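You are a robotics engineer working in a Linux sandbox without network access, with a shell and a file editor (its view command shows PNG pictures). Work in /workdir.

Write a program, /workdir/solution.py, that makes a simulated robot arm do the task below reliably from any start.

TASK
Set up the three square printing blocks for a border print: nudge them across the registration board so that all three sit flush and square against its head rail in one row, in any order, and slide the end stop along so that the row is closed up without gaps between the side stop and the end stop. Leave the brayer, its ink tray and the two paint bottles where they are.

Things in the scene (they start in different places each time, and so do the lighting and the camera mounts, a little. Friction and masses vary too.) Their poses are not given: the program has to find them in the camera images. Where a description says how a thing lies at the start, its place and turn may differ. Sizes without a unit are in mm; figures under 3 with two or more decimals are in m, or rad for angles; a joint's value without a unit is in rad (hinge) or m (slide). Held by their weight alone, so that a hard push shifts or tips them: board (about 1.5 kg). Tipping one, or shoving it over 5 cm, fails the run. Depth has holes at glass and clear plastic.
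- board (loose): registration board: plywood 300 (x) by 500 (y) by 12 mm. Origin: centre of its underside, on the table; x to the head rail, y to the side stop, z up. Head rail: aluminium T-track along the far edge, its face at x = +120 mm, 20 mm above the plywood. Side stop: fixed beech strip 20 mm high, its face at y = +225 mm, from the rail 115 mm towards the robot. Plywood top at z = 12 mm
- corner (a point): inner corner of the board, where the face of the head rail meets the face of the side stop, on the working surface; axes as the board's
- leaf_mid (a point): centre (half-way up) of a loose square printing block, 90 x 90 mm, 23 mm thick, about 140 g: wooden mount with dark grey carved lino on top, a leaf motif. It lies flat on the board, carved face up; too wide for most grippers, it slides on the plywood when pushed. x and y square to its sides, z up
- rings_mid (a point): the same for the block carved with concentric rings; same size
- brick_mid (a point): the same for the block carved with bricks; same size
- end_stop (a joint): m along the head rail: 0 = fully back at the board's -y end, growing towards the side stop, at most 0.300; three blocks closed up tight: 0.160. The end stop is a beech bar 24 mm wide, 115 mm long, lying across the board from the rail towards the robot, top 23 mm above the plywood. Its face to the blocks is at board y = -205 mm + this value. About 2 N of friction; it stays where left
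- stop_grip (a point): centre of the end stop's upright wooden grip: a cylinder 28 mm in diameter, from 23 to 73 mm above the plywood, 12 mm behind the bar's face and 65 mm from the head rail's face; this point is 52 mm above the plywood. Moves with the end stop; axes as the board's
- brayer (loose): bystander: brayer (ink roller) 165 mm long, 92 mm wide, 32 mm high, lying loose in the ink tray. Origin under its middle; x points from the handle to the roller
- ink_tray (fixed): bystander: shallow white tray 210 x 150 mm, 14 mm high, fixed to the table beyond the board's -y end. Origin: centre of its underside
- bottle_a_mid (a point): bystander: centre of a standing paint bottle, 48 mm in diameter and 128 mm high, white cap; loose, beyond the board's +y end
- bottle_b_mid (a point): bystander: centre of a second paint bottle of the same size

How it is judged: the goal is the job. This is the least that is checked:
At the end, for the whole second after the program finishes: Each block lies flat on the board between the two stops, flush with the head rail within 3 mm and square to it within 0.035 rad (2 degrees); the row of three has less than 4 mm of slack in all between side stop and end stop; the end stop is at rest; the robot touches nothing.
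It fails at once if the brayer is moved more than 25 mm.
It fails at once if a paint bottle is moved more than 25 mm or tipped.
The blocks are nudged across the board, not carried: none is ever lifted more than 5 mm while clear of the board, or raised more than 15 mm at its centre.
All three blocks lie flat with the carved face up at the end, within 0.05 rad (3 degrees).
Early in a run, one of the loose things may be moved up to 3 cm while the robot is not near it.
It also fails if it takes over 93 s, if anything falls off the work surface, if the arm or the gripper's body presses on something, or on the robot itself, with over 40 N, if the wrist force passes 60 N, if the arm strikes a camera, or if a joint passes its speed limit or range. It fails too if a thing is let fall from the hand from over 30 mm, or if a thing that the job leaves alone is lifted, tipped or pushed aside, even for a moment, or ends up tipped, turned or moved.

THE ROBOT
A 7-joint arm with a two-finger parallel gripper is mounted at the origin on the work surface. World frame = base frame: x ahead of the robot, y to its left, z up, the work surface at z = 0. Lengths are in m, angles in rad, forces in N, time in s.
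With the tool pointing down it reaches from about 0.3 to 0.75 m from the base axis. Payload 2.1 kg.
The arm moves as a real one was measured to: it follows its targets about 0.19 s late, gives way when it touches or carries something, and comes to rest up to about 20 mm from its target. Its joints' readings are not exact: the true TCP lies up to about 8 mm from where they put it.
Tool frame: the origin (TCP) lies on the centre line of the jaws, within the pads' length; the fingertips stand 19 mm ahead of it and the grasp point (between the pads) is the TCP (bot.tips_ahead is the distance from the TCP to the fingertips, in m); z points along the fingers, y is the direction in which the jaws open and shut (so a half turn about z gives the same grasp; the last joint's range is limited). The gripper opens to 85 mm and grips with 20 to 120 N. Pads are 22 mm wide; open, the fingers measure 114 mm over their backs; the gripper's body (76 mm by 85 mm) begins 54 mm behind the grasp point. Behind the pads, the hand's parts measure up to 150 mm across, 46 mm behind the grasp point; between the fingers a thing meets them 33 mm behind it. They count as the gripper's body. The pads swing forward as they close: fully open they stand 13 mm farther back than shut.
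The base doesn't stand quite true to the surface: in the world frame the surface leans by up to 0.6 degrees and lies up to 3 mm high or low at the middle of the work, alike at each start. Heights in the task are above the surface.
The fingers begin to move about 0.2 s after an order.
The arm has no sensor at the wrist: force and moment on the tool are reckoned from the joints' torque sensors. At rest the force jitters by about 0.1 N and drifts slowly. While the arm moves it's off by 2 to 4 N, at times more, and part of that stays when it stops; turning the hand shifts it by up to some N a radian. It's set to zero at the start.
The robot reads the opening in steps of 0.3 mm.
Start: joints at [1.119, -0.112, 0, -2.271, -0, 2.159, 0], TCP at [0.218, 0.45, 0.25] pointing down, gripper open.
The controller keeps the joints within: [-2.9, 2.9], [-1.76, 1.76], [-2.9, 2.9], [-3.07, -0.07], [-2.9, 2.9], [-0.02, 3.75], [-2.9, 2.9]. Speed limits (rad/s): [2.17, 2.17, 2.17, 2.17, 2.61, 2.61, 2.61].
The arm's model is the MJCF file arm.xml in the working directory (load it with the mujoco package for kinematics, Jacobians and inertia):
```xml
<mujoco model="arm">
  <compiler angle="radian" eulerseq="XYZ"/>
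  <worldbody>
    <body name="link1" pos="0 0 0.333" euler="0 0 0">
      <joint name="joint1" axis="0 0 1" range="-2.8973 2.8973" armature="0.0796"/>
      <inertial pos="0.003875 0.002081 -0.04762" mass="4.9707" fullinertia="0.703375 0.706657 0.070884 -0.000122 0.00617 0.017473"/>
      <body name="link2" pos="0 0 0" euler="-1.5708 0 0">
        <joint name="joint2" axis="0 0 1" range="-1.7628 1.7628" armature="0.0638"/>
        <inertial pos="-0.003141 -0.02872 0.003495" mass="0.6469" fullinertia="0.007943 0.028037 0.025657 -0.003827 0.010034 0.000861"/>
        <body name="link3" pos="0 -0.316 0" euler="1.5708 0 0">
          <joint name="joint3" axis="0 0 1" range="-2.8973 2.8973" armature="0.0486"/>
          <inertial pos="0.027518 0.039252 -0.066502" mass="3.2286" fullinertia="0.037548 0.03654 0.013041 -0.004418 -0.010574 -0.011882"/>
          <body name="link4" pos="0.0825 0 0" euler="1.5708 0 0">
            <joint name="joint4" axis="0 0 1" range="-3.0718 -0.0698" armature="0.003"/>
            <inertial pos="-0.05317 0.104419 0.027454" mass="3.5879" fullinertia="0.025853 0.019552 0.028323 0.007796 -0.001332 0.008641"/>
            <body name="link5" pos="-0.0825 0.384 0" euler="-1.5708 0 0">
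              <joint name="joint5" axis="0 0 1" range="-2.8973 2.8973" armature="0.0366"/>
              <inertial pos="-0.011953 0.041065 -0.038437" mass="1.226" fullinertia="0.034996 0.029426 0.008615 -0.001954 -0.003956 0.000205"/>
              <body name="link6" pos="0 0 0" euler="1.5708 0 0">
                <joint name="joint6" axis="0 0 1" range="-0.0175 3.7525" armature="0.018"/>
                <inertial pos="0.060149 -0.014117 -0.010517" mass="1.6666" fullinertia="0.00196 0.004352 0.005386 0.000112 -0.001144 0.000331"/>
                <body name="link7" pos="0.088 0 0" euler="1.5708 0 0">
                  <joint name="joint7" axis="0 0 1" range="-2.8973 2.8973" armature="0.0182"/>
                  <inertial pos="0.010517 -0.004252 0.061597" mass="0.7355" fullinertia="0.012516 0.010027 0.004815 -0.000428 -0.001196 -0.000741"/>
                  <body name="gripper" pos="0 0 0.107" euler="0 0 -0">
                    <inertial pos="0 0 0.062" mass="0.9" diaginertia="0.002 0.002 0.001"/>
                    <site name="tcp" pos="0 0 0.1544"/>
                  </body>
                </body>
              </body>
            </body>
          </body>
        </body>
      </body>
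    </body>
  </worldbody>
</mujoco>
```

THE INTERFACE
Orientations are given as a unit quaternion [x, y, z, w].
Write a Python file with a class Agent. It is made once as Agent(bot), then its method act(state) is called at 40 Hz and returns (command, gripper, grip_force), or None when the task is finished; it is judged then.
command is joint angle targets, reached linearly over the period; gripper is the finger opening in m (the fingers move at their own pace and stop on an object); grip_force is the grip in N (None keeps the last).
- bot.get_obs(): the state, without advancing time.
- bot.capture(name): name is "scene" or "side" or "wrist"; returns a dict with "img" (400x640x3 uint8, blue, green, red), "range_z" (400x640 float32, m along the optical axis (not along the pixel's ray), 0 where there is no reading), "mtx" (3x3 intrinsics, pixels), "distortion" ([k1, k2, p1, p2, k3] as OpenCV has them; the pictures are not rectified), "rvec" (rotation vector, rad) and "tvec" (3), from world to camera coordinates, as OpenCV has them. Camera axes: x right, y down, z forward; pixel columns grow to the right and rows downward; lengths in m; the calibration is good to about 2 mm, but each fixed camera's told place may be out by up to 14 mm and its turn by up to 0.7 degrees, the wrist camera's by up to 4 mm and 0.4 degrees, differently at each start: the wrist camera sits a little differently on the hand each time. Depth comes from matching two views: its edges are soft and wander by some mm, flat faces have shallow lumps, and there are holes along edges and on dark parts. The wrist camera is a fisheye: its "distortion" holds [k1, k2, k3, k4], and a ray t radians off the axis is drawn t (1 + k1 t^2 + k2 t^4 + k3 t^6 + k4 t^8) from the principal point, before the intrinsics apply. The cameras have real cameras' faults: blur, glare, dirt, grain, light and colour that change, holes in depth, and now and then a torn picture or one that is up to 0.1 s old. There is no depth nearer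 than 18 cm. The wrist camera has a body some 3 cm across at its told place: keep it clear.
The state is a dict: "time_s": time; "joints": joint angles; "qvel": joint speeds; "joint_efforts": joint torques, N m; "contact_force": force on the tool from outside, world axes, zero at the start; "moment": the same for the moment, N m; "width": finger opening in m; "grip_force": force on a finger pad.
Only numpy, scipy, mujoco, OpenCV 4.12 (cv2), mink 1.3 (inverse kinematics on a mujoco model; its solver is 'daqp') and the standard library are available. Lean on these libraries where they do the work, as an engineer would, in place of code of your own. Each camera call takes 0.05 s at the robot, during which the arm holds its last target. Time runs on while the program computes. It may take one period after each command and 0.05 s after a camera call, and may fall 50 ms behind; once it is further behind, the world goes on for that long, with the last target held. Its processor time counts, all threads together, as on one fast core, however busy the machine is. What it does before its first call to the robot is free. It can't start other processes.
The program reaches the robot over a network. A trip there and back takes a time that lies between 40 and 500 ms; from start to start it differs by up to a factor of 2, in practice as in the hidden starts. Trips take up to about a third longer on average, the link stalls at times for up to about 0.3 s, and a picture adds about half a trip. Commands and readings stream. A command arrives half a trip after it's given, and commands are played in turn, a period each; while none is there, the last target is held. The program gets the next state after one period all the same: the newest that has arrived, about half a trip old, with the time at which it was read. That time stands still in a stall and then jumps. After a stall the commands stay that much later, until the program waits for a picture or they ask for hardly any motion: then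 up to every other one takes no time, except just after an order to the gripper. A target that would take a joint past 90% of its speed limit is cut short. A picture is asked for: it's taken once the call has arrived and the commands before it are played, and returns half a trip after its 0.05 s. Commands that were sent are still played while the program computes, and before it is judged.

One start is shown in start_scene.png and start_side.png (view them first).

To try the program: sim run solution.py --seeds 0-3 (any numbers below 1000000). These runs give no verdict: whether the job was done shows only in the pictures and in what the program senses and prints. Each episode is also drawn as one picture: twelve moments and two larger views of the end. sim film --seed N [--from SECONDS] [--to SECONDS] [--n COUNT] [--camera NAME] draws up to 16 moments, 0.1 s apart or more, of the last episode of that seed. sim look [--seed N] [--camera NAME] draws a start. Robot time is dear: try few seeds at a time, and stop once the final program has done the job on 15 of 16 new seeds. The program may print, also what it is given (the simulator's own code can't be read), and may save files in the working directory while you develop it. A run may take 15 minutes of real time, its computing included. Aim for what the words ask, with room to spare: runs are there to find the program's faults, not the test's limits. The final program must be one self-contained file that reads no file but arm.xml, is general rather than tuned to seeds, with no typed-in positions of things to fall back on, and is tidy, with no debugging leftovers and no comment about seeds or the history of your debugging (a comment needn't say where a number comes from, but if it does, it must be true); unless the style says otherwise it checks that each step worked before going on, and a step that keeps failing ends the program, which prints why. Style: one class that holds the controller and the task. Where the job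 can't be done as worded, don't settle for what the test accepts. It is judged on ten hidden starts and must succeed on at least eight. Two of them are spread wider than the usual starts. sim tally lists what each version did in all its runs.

View /workdir/start_scene.png

View /workdir/start_side.png

```bash
cd /workdir; ls -la; sim --help; sim run --help; sim look --help; sim film --help; nproc; python -V
```

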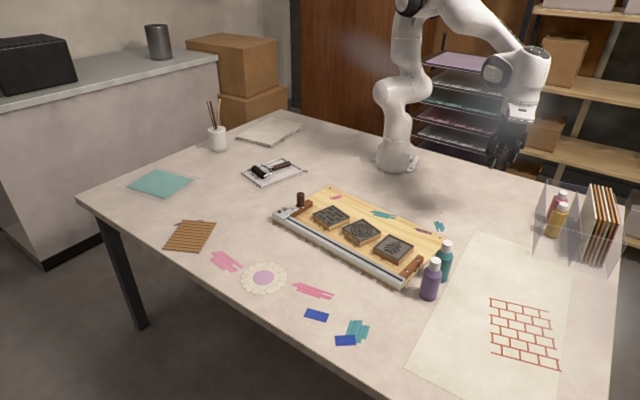

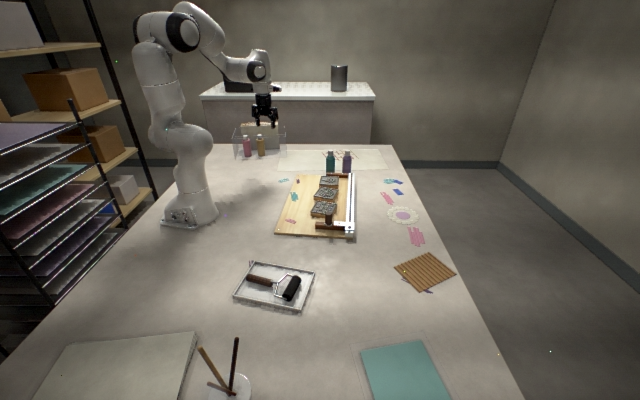

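```text
total 628
drwxr-xr-x  3 agent agent   4096 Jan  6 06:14 .
drwxr-xr-x 23 root  root    4096 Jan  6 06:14 ..
-rw-r--r--  1 agent agent   2535 Jan  1  1970 arm.xml
drwxr-xr-x  2 agent agent   4096 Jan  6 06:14 pics
-rw-r--r--  1 agent agent 297249 Jan  1  1970 start_scene.png
-rw-r--r--  1 agent agent 326778 Jan  1  1970 start_side.png
usage: sim [-h] {run,look,film,tally} ...

positional arguments:
  {run,look,film,tally}

options:
  -h, --help            show this help message and exit
usage: sim run [-h] [--seeds SEEDS] [--film] program

positional arguments:
  program

options:
  -h, --help     show this help message and exit
  --seeds SEEDS
  --film
usage: sim look [-h] [--seed SEED] [--camera CAMERA]

options:
  -h, --help       show this help message and exit
  --seed SEED
  --camera CAMERA
usage: sim film [-h] [--seed SEED] [--from START] [--to STOP] [--n N]
                [--camera CAMERA]

options:
  -h, --help       show this help message and exit
  --seed SEED
  --from START
  --to STOP
  --n N
  --camera CAMERA
4
Python 3.13.15
```

```bash
cd /workdir; for s in 1 2 3; do sim look --seed $s; done; sim look --seed 1 --camera wrist; sim look --seed 1 --camera side; ls pics; sim tally
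```

```text
picture: /workdir/pics/look_1.png
picture: /workdir/pics/look_2.png
picture: /workdir/pics/look_3.png
picture: /workdir/pics/look_4.png
picture: /workdir/pics/look_5.png
look_1.png
look_2.png
look_3.png
look_4.png
look_5.png
no runs yet
```

View /workdir/pics/look_1.png

View /workdir/pics/look_2.png

View /workdir/pics/look_3.png

View /workdir/pics/look_4.png

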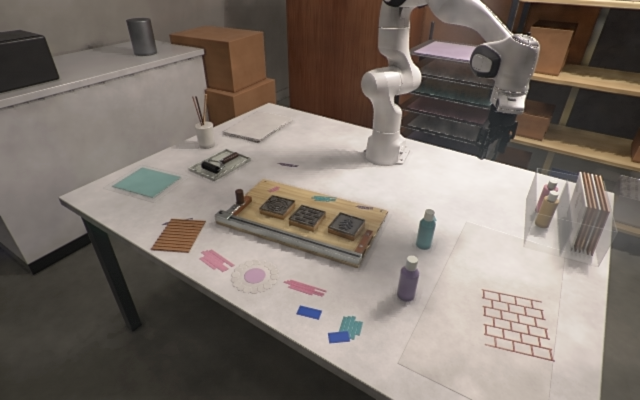

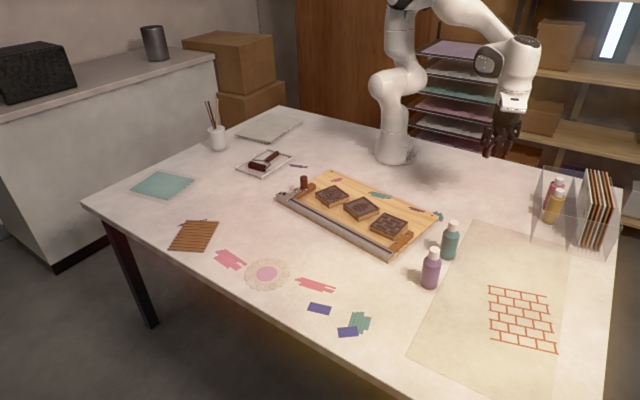

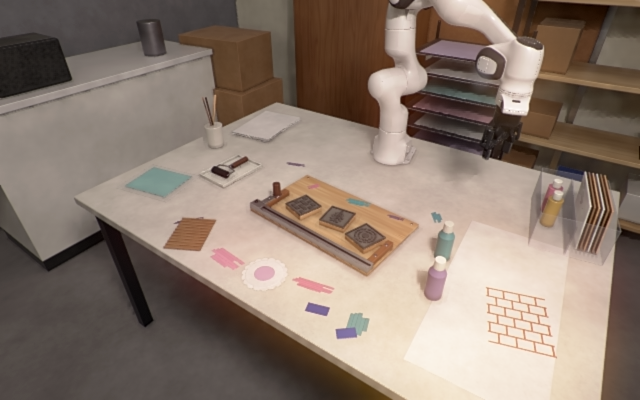

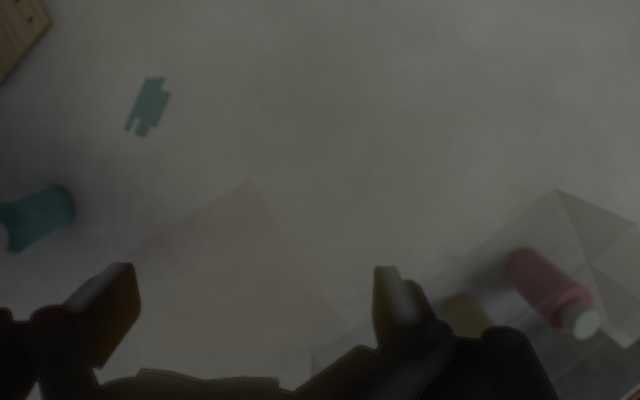

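```bash
cd /workdir; mkdir -p data; cat > survey.py <<'E'
import numpy as np, mujoco, pickle, time, os
from scipy.spatial.transform import Rotation as Rot
class Agent:
    def __init__(s,bot):
        s.bot=bot; s.m=mujoco.MjModel.from_xml_path('arm.xml'); s.d=mujoco.MjData(s.m); s.g=None; s.log=[]; s.caps=[]
    def fk(s,q):
        s.d.qpos[:]=q; mujoco.mj_kinematics(s.m,s.d); mujoco.mj_comPos(s.m,s.d)
        return s.d.site_xpos[0].copy(), s.d.site_xmat[0].reshape(3,3).copy()
    def ik(s,p,R,q):
        q=q.copy()
        for i in range(20):
            a,B=s.fk(q); e=np.r_[p-a,Rot.from_matrix(R@B.T).as_rotvec()]
            J=np.zeros((6,7)); mujoco.mj_jacSite(s.m,s.d,J[:3],J[3:],0)
            Ji=J.T@np.linalg.inv(J@J.T+1e-5*np.eye(6))
            q+=Ji@e+(np.eye(7)-Ji@J)@np.array([0,0,-q[2]*.3,0,0,0,0])
        return q
    def move(s,p,yaw,T):
        R=Rot.from_euler('z',yaw).as_matrix()@np.diag([1,-1,-1.])
        q1=s.ik(np.array(p),R,s.q); q0=s.q; n=int(T*40)
        for i in range(n):
            u=(i+1)/n; s.q=q0+(q1-q0)*(u**3*(10-15*u+6*u*u)); yield
        for i in range(40): yield
    def cap(s,n):
        c=s.bot.capture(n); c['name']=n; c['st']=s.bot.get_obs(); c['qc']=s.q.copy(); s.caps.append(c)
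    def run(s):
        s.q=np.array(s.st['joints']); print(s.fk(s.q), s.bot.tips_ahead, s.st)
        for n in ('scene','side','wrist'): s.cap(n)
        s.w=0
        for p,yaw in (([.45,0,.30],0),([.45,0.1,.2],0),([.45,-.1,.2],0),([.5,0,.2],1.57),([.5,0,.2],-1.57)):
            yield from s.move(p,yaw,2.5); s.cap('wrist')
            print(p,s.fk(s.st['joints'])[0],s.st['contact_force'], s.q.round(2))
        pickle.dump((s.caps,s.log),open('data/sv%d.pkl'%len(os.listdir('data')),'wb'))
    def act(s,st):
        s.st=st
        if s.g is None: s.g=s.run(); s.w=.085
        try: next(s.g)
        except StopIteration: return None
        s.log.append((st,s.q.copy()))
        return s.q,s.w,None
E
time sim run survey.py --seeds 1-3; ls data
```

```text
seed 1: ran (19.79 s)
  peaks (forces smoothed over 0.04 s; joint_speed as a share of its limit): {'wrist_N': 1.23, 'joint_speed': 0.78}
  printed:
    (array([0.21809958, 0.44945493, 0.2476375 ]), array([[ 4.36566483e-01,  8.99668981e-01, -2.33041726e-03],
           [ 8.99656292e-01, -4.36572703e-01, -4.77817122e-03],
           [-5.31616899e-03, -1.05851418e-05, -9.99985869e-01]])) 0.019 {'time_s': 0.0, 'joints': array([ 1.11900284e+00, -1.06209802e-01,  3.16321643e-06, -2.27077228e+00,
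            4.32124662e-06,  2.15924628e+00, -6.37561852e-06]), 'qvel': array([-0.00294777, -0.00031139,  0.00385987,  0.00253453,  0.00185778,
            0.00315214,  0.00163632]), 'joint_efforts': array([-1.58734422e-01, -2.71693878e+01, -2.65341570e-01,  2.28285188e+01,
            5.80637514e-01,  2.56912457e+00, -1.40019592e-02]), 'contact_force': array([0., 0., 0.]), 'moment': array([ 0.00325496, -0.00744721,  0.00220333]), 'grip_force': 0.0, 'width': 0.085525}
    [0.45, 0, 0.3] [0.45918148 0.00405965 0.2931427 ] [-3.07814125  1.1600468  -0.23141205] [ 0.04 -0.31 -0.04 -2.35 -0.01  2.03  0.01]
    [0.45, 0.1, 0.2] [0.44920807 0.09551343 0.19895995] [-2.86462434  0.82510942  0.06883253] [ 0.21 -0.15  0.01 -2.46  0.    2.31  0.22]
    [0.45, -0.1, 0.2] [ 0.44944257 -0.0948377   0.19897892] [-2.20077083  0.21919243  0.03791372] [-0.21 -0.15 -0.01 -2.46 -0.    2.31 -0.22]
    [0.5, 0, 0.2] [ 0.49335739 -0.00159195  0.19514756] [ 1.32296303  2.17634737 -1.05964449] [ 0.   -0.04 -0.   -2.33 -0.    2.29 -1.57]
    [0.5, 0, 0.2] [ 0.49395853 -0.00158762  0.19565565] [-3.38627261  4.35573709 -0.05847216] [-0.   -0.04  0.   -2.33  0.    2.29  1.57]
seed 2: ran (19.91 s)
  peaks (forces smoothed over 0.04 s; joint_speed as a share of its limit): {'wrist_N': 1.05, 'joint_speed': 0.78}
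  printed:
    (array([0.21809224, 0.44946845, 0.24764466]), array([[ 4.36539592e-01,  8.99682094e-01, -2.30526650e-03],
           [ 8.99669495e-01, -4.36545678e-01, -4.76144967e-03],
           [-5.29014514e-03,  4.58334594e-06, -9.99986007e-01]])) 0.019 {'time_s': 0.0, 'joints': array([ 1.11902381e+00, -1.06209269e-01,  1.31847370e-05, -2.27075822e+00,
           -1.26312719e-05,  2.15925878e+00,  4.00865379e-06]), 'qvel': array([ 0.00217423,  0.00107211,  0.00219404, -0.00299313,  0.00142973,
            0.00138286,  0.00056446]), 'joint_efforts': array([-1.60398001e-01, -2.71794053e+01, -2.81652795e-01,  2.28154084e+01,
            5.73905721e-01,  2.56567367e+00, -2.56358559e-02]), 'contact_force': array([0., 0., 0.]), 'moment': array([ 0.00081975,  0.0042767 , -0.00232925]), 'grip_force': 0.0, 'width': 0.085525}
    [0.45, 0, 0.3] [0.45919178 0.00405802 0.2931518 ] [-0.22811933 -1.53161622 -0.42902786] [ 0.04 -0.31 -0.04 -2.35 -0.01  2.03  0.01]
    [0.45, 0.1, 0.2] [0.44922296 0.09550468 0.19896334] [-0.91887174 -1.60538607 -0.39110381] [ 0.21 -0.15  0.01 -2.46  0.    2.31  0.22]
    [0.45, -0.1, 0.2] [ 0.44941281 -0.09497944  0.19897637] [-0.34434542 -1.52380616 -1.06553149] [-0.21 -0.15 -0.01 -2.46 -0.    2.31 -0.22]
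    [0.5, 0, 0.2] [ 0.49335467 -0.0015762   0.19515037] [ 1.27918148 -0.27196141 -1.26261363] [ 0.   -0.04 -0.   -2.33 -0.    2.29 -1.57]
    [0.5, 0, 0.2] [ 0.49396008 -0.00158415  0.19565741] [-1.62687692 -0.35745436 -0.29744388] [-0.   -0.04  0.   -2.33  0.    2.29  1.57]
seed 3: ran (19.85 s)
  peaks (forces smoothed over 0.04 s; joint_speed as a share of its limit): {'wrist_N': 1.04, 'joint_speed': 0.78}
  printed:
    (array([0.21809753, 0.44945932, 0.24764346]), array([[ 4.36590415e-01,  8.99657332e-01, -2.34386735e-03],
           [ 8.99644716e-01, -4.36596706e-01, -4.76459038e-03],
           [-5.30982343e-03, -2.84733836e-05, -9.99985902e-01]])) 0.019 {'time_s': 0.0, 'joints': array([ 1.11900870e+00, -1.06212073e-01, -2.37817468e-06, -2.27075999e+00,
            2.52925651e-05,  2.15923807e+00,  8.92200794e-06]), 'qvel': array([ 0.00036424,  0.00175646, -0.00056827, -0.00218579, -0.00025021,
           -0.00158971,  0.00011227]), 'joint_efforts': array([-1.49317861e-01, -2.71747448e+01, -2.75954929e-01,  2.28054415e+01,
            5.73621987e-01,  2.57200820e+00, -1.17242460e-02]), 'contact_force': array([0., 0., 0.]), 'moment': array([-0.00216632, -0.00301158, -0.00460522]), 'grip_force': 0.0, 'width': 0.085525}
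    [0.45, 0, 0.3] [0.45917758 0.00406242 0.29313873] [ 0.58423205 -2.10929527 -1.26618975] [ 0.04 -0.31 -0.04 -2.35 -0.01  2.03  0.01]
    [0.45, 0.1, 0.2] [0.44923071 0.09552027 0.19897674] [ 0.20398677 -0.77499463  0.18261557] [ 0.21 -0.15  0.01 -2.46  0.    2.31  0.22]
    [0.45, -0.1, 0.2] [ 0.44943866 -0.09482486  0.19897897] [ 0.01990846 -0.89685753 -0.99229442] [-0.21 -0.15 -0.01 -2.46 -0.    2.31 -0.22]
    [0.5, 0, 0.2] [ 0.49333167 -0.00157855  0.19511071] [-0.82314052  0.11994529 -0.99282599] [ 0.   -0.04 -0.   -2.33 -0.    2.29 -1.57]
    [0.5, 0, 0.2] [ 0.49396305 -0.00157915  0.19565118] [-0.24240241 -1.73764938 -1.04298225] [-0.   -0.04  0.   -2.33  0.    2.29  1.57]
seed 1 drawn, picture: /workdir/pics/film_3_1.png
seed 2 drawn, picture: /workdir/pics/film_3_2.png
seed 3 drawn, picture: /workdir/pics/film_3_3.png
3 run
sv0.pkl
sv1.pkl
sv2.pkl

real	0m57.292s
user	0m0.064s
sys	0m0.033s
```

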